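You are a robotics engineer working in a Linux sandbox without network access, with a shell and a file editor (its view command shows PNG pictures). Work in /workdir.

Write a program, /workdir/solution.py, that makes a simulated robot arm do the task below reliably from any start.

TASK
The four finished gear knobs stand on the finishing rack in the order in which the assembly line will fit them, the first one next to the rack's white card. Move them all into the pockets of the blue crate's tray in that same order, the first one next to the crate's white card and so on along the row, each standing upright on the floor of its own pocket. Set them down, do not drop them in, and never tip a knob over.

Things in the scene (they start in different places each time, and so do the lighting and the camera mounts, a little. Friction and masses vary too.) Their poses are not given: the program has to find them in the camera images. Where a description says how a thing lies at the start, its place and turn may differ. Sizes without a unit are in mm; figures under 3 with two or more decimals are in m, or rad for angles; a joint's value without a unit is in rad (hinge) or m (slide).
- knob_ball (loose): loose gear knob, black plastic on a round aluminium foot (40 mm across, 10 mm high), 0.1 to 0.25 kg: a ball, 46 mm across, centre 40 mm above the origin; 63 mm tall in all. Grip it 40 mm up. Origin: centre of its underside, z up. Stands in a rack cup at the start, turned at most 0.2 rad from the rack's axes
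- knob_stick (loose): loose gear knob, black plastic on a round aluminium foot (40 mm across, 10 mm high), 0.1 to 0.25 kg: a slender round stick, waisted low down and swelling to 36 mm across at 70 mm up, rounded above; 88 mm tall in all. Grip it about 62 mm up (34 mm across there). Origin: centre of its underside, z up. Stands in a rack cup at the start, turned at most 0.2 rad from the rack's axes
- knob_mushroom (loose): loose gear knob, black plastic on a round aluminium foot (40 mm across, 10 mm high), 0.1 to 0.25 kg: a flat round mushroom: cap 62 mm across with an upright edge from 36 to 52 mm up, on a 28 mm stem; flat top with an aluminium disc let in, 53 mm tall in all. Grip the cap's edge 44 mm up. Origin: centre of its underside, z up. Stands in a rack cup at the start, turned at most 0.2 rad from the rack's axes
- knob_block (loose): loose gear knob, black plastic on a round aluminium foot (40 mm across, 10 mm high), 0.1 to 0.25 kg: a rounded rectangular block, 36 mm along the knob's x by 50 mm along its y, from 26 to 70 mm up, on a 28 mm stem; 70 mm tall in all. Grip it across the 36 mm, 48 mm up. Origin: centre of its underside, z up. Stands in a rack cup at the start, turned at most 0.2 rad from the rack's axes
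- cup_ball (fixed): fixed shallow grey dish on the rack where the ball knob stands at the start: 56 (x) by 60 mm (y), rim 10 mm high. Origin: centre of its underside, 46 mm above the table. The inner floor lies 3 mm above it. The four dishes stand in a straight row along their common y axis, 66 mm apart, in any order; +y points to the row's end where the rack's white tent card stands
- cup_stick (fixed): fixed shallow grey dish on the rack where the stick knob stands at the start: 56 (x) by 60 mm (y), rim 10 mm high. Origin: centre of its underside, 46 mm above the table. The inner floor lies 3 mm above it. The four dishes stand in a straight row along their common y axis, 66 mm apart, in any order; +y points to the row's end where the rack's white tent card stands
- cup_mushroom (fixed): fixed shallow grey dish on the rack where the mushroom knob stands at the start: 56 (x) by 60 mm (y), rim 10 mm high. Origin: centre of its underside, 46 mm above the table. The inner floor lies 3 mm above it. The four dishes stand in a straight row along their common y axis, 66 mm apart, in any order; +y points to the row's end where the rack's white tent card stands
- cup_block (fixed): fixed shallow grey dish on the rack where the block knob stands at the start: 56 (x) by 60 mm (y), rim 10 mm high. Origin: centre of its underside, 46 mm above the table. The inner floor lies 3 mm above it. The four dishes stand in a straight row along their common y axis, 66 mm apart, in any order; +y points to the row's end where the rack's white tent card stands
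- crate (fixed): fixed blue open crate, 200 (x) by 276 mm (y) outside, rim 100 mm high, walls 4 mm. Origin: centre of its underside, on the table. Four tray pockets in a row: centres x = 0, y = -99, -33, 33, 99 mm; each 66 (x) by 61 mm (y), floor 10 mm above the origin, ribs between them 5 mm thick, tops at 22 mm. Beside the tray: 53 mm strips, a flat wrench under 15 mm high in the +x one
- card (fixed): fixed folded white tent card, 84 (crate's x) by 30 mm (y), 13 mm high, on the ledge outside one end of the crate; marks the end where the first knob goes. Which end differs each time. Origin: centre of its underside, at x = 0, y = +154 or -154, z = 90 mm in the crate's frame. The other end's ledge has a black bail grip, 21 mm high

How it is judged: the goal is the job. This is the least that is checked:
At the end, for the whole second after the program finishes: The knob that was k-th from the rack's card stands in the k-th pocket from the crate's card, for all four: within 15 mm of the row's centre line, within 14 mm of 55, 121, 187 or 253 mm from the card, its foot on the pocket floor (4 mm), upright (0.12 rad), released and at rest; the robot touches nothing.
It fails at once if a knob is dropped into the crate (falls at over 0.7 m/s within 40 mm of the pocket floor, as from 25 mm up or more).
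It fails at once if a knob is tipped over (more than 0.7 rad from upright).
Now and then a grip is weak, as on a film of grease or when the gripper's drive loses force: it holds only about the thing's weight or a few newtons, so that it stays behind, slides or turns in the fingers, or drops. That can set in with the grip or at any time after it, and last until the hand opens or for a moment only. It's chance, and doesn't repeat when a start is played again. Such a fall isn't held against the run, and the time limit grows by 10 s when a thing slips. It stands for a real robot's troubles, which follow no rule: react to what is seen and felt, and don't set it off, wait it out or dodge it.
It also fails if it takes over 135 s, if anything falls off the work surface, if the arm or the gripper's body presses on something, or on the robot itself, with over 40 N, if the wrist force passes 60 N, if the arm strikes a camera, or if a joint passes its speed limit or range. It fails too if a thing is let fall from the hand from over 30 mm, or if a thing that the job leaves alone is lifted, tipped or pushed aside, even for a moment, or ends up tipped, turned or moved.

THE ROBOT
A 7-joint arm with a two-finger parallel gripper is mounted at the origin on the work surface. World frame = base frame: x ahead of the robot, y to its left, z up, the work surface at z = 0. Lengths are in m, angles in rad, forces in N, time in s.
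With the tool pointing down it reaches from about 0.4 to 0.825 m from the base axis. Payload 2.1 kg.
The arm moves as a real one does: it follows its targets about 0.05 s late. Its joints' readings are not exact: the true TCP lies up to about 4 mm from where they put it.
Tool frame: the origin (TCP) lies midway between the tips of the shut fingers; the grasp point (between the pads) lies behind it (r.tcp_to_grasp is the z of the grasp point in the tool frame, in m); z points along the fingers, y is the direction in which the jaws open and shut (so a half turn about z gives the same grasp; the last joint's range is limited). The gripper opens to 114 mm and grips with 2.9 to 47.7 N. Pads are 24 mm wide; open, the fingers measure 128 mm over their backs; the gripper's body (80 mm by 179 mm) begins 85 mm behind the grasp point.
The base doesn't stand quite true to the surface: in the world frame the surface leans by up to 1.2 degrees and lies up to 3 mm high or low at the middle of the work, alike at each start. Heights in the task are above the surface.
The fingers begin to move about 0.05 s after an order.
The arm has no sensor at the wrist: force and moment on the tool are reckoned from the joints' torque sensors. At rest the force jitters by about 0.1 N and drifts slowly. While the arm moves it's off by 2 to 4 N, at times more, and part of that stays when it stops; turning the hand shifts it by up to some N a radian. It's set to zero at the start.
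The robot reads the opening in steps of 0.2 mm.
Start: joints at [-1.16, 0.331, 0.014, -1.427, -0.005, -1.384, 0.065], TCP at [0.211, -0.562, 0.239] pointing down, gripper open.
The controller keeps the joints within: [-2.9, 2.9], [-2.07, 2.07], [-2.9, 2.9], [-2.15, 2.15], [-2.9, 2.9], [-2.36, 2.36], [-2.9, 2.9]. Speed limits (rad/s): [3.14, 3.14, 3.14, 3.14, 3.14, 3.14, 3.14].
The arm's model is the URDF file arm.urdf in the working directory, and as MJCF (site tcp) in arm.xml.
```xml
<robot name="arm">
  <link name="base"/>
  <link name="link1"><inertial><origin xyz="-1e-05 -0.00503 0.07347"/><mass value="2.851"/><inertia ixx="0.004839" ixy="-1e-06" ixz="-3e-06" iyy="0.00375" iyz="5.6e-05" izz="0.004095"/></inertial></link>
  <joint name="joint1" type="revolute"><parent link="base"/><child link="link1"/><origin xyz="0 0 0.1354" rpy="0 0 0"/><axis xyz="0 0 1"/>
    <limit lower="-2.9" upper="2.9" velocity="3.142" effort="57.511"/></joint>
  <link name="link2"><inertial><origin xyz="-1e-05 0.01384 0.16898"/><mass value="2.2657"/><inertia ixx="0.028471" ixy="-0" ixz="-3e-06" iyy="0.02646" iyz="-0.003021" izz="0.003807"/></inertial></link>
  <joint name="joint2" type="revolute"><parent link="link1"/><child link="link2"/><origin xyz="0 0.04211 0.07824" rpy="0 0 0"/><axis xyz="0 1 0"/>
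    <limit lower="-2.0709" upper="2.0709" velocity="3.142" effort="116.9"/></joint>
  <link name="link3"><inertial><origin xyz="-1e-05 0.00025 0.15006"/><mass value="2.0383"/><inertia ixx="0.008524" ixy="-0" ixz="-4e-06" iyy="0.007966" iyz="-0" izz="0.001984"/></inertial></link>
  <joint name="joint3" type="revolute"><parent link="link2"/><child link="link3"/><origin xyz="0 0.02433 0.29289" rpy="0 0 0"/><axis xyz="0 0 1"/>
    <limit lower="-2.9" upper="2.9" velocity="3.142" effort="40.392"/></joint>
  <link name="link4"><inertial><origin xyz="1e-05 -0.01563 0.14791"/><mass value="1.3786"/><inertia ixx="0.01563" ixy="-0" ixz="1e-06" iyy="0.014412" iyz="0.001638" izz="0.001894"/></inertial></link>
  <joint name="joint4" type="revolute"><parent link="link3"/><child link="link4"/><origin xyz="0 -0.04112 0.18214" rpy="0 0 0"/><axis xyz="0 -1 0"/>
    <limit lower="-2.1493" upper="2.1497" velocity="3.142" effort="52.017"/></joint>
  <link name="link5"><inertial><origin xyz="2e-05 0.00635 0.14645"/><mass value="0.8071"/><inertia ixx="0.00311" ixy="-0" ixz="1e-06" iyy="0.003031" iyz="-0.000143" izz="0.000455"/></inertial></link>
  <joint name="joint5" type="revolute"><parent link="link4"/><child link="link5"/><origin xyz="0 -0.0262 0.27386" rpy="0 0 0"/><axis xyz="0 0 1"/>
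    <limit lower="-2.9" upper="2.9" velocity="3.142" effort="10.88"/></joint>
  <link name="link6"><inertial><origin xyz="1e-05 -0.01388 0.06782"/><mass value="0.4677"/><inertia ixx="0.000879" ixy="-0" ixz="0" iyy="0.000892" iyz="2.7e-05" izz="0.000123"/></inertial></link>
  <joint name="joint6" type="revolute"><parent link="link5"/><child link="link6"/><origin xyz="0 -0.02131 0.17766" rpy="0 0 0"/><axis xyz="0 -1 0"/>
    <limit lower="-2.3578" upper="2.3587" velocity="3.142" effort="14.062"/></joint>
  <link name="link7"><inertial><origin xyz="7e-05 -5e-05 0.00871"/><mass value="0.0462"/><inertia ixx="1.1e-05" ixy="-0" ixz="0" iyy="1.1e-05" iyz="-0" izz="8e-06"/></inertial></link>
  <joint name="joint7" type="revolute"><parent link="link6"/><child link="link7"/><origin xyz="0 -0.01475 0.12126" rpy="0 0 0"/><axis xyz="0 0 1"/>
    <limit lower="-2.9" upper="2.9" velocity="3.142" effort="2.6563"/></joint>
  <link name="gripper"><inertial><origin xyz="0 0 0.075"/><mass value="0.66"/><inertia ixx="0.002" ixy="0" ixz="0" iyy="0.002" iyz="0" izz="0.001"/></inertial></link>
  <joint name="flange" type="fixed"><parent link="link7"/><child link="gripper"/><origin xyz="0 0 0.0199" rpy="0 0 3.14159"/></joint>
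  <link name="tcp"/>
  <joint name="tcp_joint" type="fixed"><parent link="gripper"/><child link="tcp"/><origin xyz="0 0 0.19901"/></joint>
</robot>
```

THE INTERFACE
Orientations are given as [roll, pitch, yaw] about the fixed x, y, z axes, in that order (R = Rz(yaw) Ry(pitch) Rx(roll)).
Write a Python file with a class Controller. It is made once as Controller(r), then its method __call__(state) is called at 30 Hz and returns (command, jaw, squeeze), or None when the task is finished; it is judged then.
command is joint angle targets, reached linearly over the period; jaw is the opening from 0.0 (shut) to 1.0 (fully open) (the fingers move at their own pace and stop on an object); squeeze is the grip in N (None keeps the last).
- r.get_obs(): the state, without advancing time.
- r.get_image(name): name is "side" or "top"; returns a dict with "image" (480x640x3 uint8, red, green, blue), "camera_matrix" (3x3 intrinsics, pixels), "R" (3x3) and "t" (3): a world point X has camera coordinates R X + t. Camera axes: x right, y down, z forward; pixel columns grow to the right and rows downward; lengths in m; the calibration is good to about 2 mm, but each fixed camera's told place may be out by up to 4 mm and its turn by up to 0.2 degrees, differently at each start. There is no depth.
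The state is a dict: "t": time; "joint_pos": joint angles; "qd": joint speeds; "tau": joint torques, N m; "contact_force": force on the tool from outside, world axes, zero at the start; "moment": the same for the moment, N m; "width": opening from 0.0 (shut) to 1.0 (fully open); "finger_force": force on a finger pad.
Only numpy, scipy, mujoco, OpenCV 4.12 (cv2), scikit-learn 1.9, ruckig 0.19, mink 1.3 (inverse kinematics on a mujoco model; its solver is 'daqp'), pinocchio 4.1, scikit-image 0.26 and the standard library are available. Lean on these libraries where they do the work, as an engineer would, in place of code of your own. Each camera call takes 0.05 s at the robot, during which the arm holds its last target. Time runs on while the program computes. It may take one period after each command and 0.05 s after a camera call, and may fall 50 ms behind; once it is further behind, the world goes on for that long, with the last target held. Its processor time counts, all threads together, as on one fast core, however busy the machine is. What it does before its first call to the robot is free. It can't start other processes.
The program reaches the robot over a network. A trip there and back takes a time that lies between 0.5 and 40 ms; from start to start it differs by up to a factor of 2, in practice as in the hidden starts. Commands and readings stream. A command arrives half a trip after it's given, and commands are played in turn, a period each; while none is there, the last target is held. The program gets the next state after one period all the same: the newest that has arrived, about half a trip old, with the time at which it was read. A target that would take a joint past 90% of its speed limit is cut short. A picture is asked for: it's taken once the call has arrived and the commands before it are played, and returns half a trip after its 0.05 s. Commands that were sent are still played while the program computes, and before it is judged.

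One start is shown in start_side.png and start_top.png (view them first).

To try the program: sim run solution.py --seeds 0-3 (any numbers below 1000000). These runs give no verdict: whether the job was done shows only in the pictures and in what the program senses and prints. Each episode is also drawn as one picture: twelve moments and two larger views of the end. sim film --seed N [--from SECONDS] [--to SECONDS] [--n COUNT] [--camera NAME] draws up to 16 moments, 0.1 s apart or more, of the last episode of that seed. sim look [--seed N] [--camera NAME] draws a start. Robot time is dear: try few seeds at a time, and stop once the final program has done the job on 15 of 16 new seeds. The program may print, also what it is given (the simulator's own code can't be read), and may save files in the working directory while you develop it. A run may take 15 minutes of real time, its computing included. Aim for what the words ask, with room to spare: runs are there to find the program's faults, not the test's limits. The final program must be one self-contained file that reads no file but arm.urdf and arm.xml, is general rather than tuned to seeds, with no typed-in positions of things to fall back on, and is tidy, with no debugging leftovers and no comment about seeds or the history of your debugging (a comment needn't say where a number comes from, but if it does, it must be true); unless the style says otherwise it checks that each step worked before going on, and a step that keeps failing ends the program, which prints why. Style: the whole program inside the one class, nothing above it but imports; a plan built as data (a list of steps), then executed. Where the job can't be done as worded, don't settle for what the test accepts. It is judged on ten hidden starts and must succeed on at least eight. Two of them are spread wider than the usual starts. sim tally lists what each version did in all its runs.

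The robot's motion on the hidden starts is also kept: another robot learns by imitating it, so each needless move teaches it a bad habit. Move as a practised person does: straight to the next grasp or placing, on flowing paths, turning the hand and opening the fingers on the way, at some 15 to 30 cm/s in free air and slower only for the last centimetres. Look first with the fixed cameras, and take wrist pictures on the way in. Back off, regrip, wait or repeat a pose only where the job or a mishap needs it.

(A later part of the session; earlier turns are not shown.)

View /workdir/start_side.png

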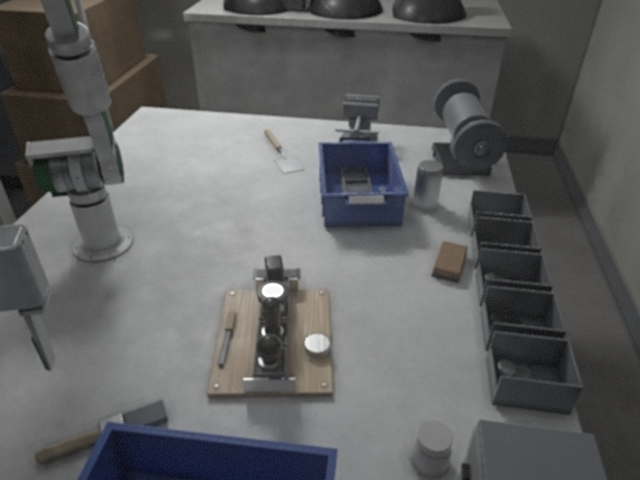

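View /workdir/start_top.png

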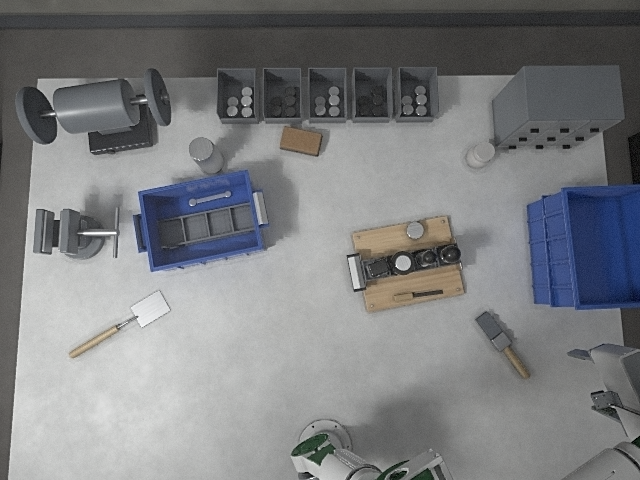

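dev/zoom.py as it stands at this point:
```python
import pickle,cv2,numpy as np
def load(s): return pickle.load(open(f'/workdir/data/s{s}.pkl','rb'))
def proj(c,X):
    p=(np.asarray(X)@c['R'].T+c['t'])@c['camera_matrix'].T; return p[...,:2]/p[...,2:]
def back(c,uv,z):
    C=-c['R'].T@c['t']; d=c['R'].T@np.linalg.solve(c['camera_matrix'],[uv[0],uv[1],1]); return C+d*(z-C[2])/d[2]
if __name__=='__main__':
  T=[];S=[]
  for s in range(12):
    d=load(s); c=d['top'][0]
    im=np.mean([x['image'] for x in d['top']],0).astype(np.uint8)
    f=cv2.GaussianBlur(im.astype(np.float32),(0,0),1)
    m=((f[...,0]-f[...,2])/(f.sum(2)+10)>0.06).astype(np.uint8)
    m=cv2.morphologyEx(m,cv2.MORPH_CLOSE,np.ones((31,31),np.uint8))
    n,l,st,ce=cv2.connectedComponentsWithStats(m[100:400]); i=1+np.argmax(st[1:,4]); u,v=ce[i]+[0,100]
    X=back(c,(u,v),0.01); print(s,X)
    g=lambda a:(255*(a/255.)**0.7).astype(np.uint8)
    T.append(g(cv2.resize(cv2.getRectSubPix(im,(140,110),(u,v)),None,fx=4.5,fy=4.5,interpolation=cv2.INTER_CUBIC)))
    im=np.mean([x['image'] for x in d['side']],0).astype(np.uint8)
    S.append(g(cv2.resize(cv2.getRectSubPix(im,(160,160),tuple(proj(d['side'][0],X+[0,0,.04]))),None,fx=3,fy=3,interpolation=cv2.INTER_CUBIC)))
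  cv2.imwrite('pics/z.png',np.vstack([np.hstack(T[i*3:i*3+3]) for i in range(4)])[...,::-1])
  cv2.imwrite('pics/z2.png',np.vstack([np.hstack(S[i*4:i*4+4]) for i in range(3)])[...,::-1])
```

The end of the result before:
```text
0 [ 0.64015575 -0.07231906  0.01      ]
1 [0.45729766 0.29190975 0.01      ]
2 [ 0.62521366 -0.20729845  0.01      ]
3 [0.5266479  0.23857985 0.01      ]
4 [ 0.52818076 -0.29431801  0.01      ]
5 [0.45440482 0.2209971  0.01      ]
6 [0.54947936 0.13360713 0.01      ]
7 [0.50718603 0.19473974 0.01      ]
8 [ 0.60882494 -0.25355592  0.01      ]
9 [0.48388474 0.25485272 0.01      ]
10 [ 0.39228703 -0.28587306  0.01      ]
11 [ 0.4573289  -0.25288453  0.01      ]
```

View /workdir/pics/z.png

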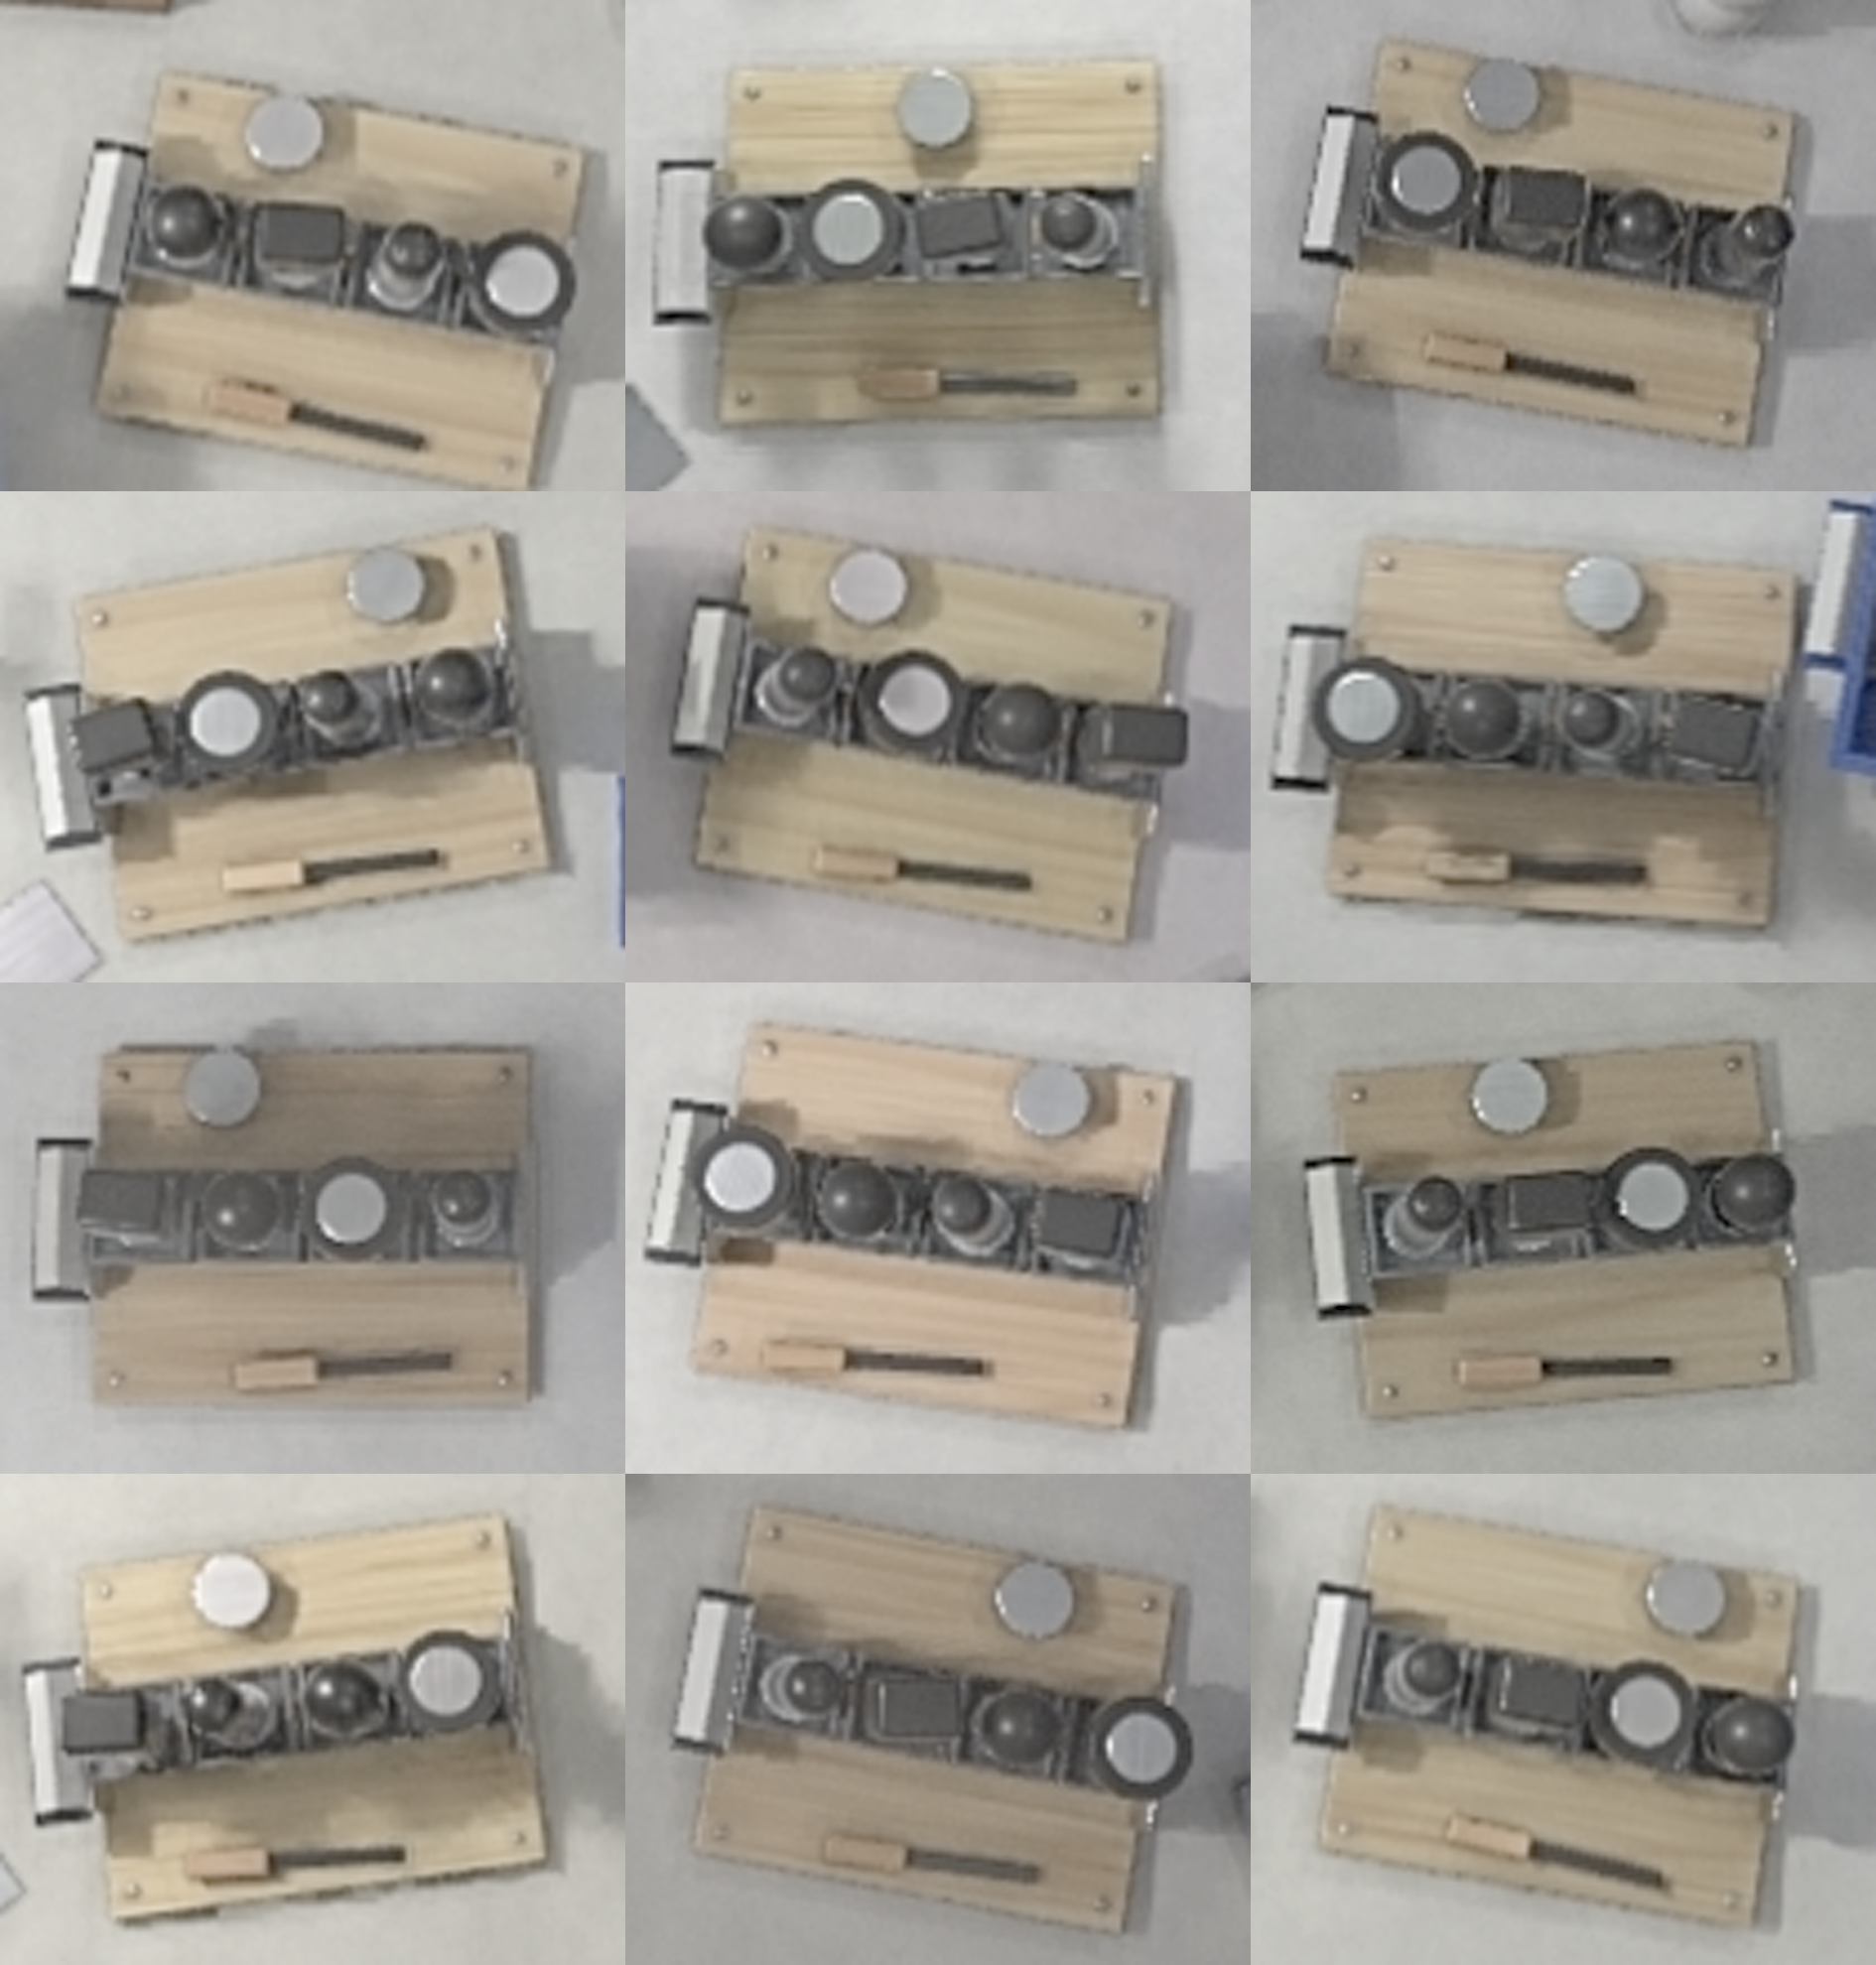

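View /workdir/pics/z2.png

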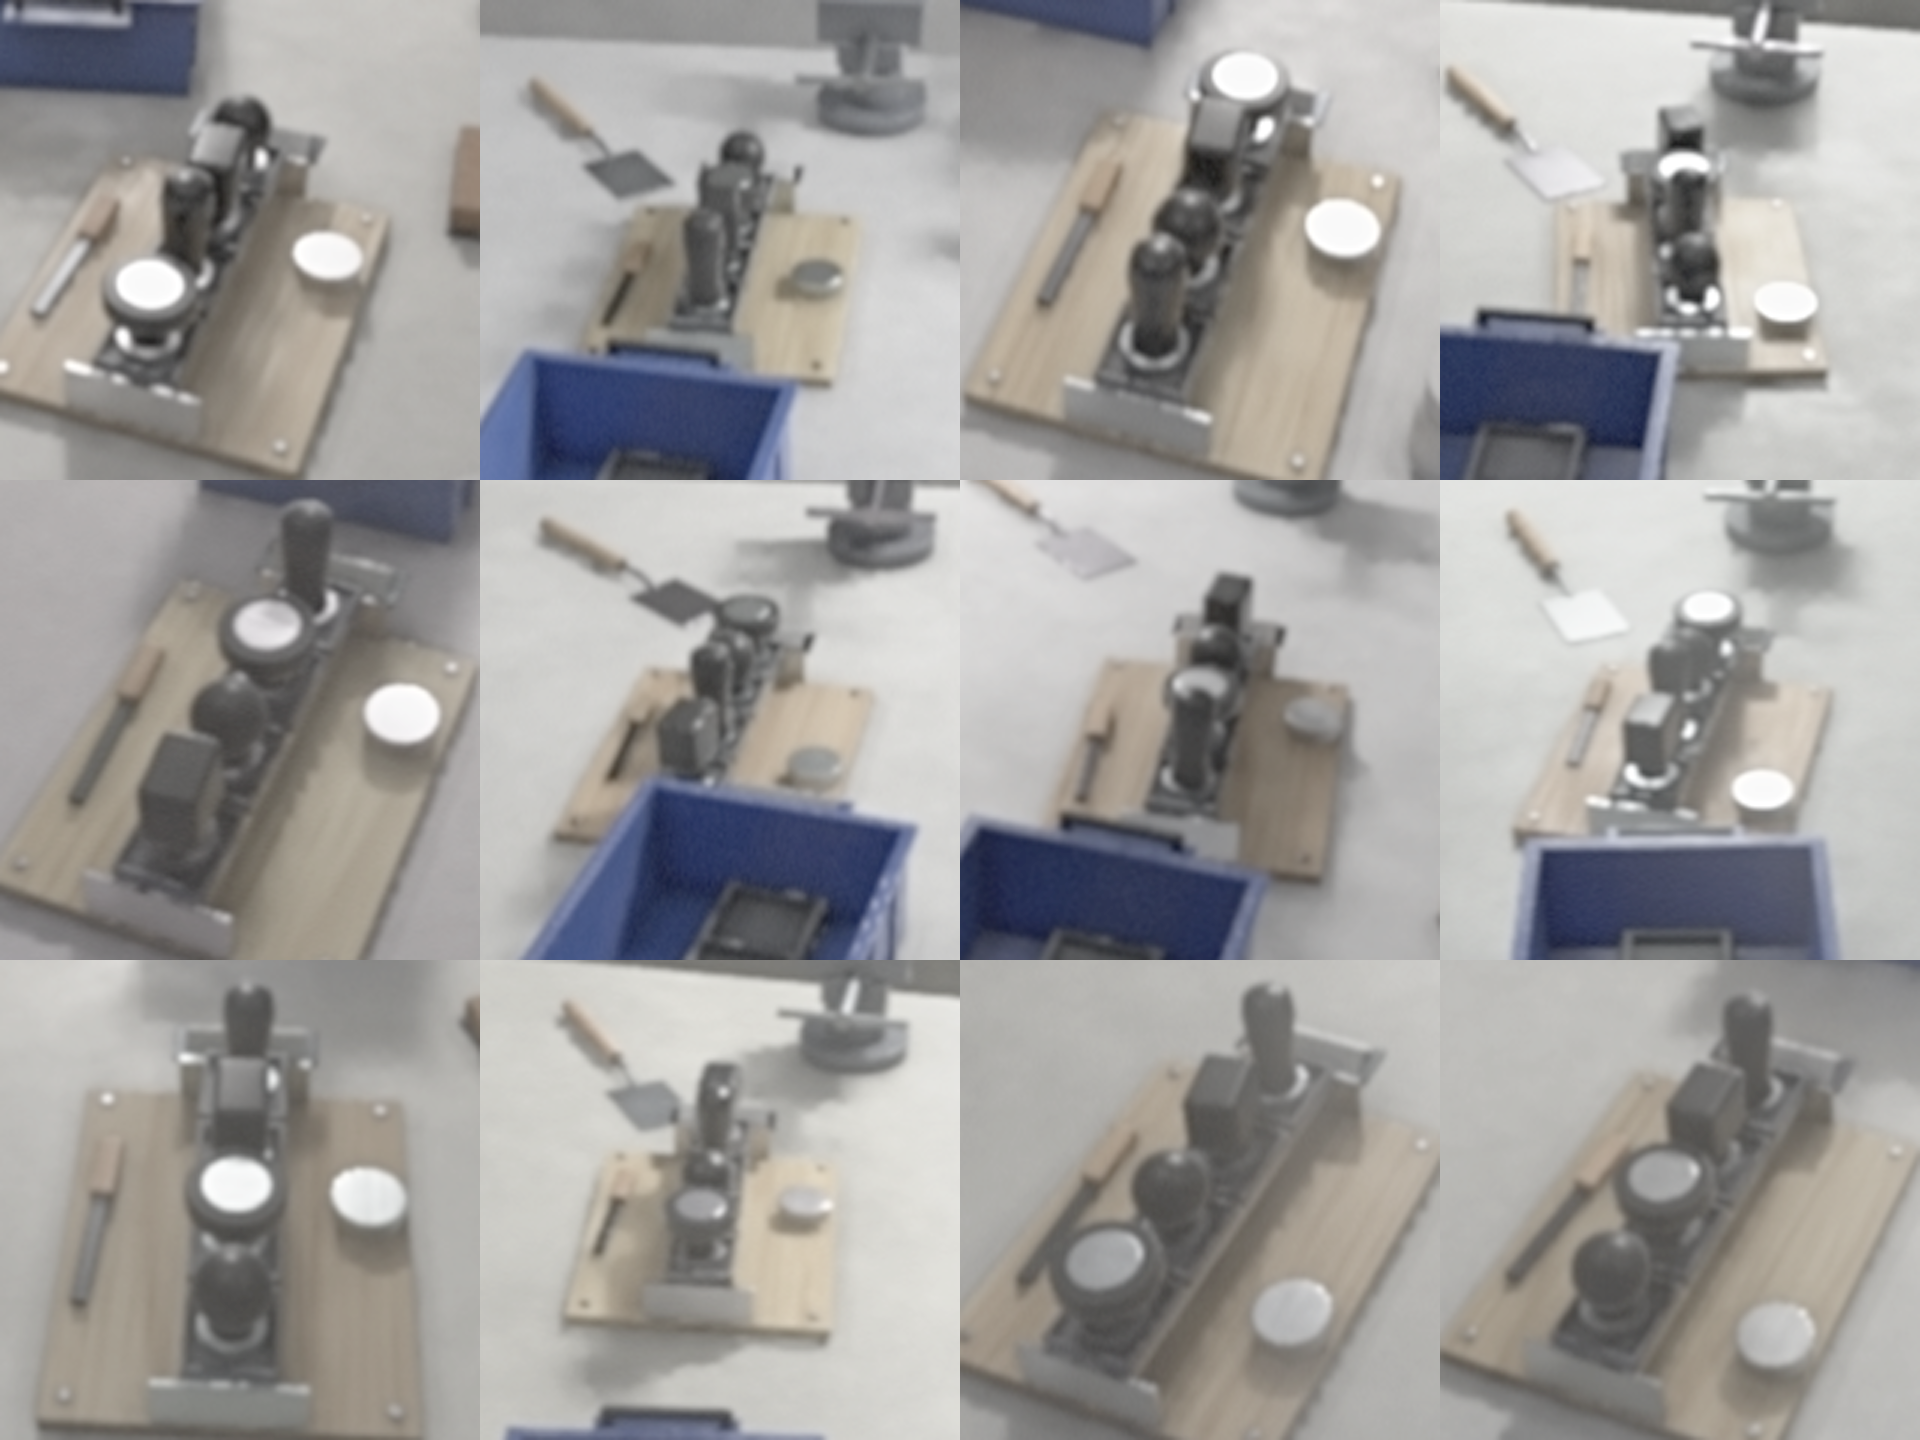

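```bash
cd /workdir; cat > dev/zoom2.py <<'E'
from zoom import *
T=[];S=[]
for s in range(20):
    d=load(s); c=d['top'][0]
    if s in(0,5,11,19): print(d['obs']['joint_pos'].round(4), np.std(d['top'][0]['image'].astype(float)-d['top'][1]['image'])/1.41, -c['R'].T@c['t'], -d['side'][0]['R'].T@d['side'][0]['t'],c['camera_matrix'][0])
    if s>5: continue
    im=np.mean([x['image'] for x in d['top']],0).astype(np.uint8)
    f=cv2.GaussianBlur(im.astype(np.float32),(0,0),1)
    m=((f[...,2]-f[...,0])/(f.sum(2)+10)>0.15).astype(np.uint8); m[:,515:]=0
    n,l,st,ce=cv2.connectedComponentsWithStats(m[100:400]); i=1+np.argmax(st[1:,4]); u,v=ce[i]+[0,100]
    X=back(c,(u,v),0.07)
    g=lambda a:(255*(a/255.)**0.7).astype(np.uint8)
    T.append(g(cv2.resize(cv2.getRectSubPix(im,(156,116),(u,v)),None,fx=4,fy=4,interpolation=cv2.INTER_CUBIC)))
    im=np.mean([x['image'] for x in d['side']],0).astype(np.uint8)
    S.append(g(cv2.resize(cv2.getRectSubPix(im,(208,160),tuple(proj(d['side'][0],X))),None,fx=3,fy=3,interpolation=cv2.INTER_CUBIC)))
cv2.imwrite('pics/z.png',np.vstack([np.hstack(A[i*3:i*3+3]) for A in (T,S) for i in range(2)])[...,::-1])
import mujoco
m=mujoco.MjModel.from_xml_path('arm.xml');D=mujoco.MjData(m)
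for q in ([-1.16, 0.331, 0.014, -1.427, -0.005, -1.384, 0.065],d['obs']['joint_pos']):
    D.qpos[:]=q; mujoco.mj_forward(m,D); print(D.site_xpos,D.site_xmat.round(4))
E
python3 dev/zoom2.py
```

View /workdir/pics/z.png

```text
[-1.1581e+00  3.3060e-01  1.7600e-02 -1.4315e+00  3.0000e-04 -1.3803e+00
  6.7500e-02] 2.6609650992173486 [ 0.3564608  -0.01082827  1.2091501 ] [ 0.67048766 -0.91709415  0.75030428] [439.15223399   0.         321.39356404]
[-1.1581e+00  3.3060e-01  1.7600e-02 -1.4315e+00  3.0000e-04 -1.3803e+00
  6.7500e-02] 2.8425849573944277 [0.3500981  0.01140888 1.22315783] [ 0.65380198 -0.9057725   0.76859031] [439.15223399   0.         321.39356404]
[-1.1581e+00  3.3060e-01  1.7600e-02 -1.4315e+00  3.0000e-04 -1.3803e+00
  6.7500e-02] 2.7813908971441386 [ 0.34787655 -0.00863613  1.2414003 ] [ 0.67581591 -0.91920655  0.79076658] [439.15223399   0.         321.39356404]
[-1.1581e+00  3.3060e-01  1.7600e-02 -1.4315e+00  3.0000e-04 -1.3803e+00
  6.7500e-02] 2.7687965097401115 [ 0.37258397 -0.00933756  1.23119505] [ 0.66734968 -0.91782693  0.77438872] [439.15223399   0.         321.39356404]
[[ 0.21106569 -0.56168967  0.23840206]] [[ 3.522e-01 -9.359e-01 -5.000e-04 -9.359e-01 -3.522e-01  2.000e-04
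  -4.000e-04  4.000e-04 -1.000e+00]]
[[ 0.21539873 -0.55942912  0.2363585 ]] [[ 0.3539 -0.9353  0.0051 -0.9353 -0.3539  0.0032 -0.0011 -0.0059 -1.    ]]
```

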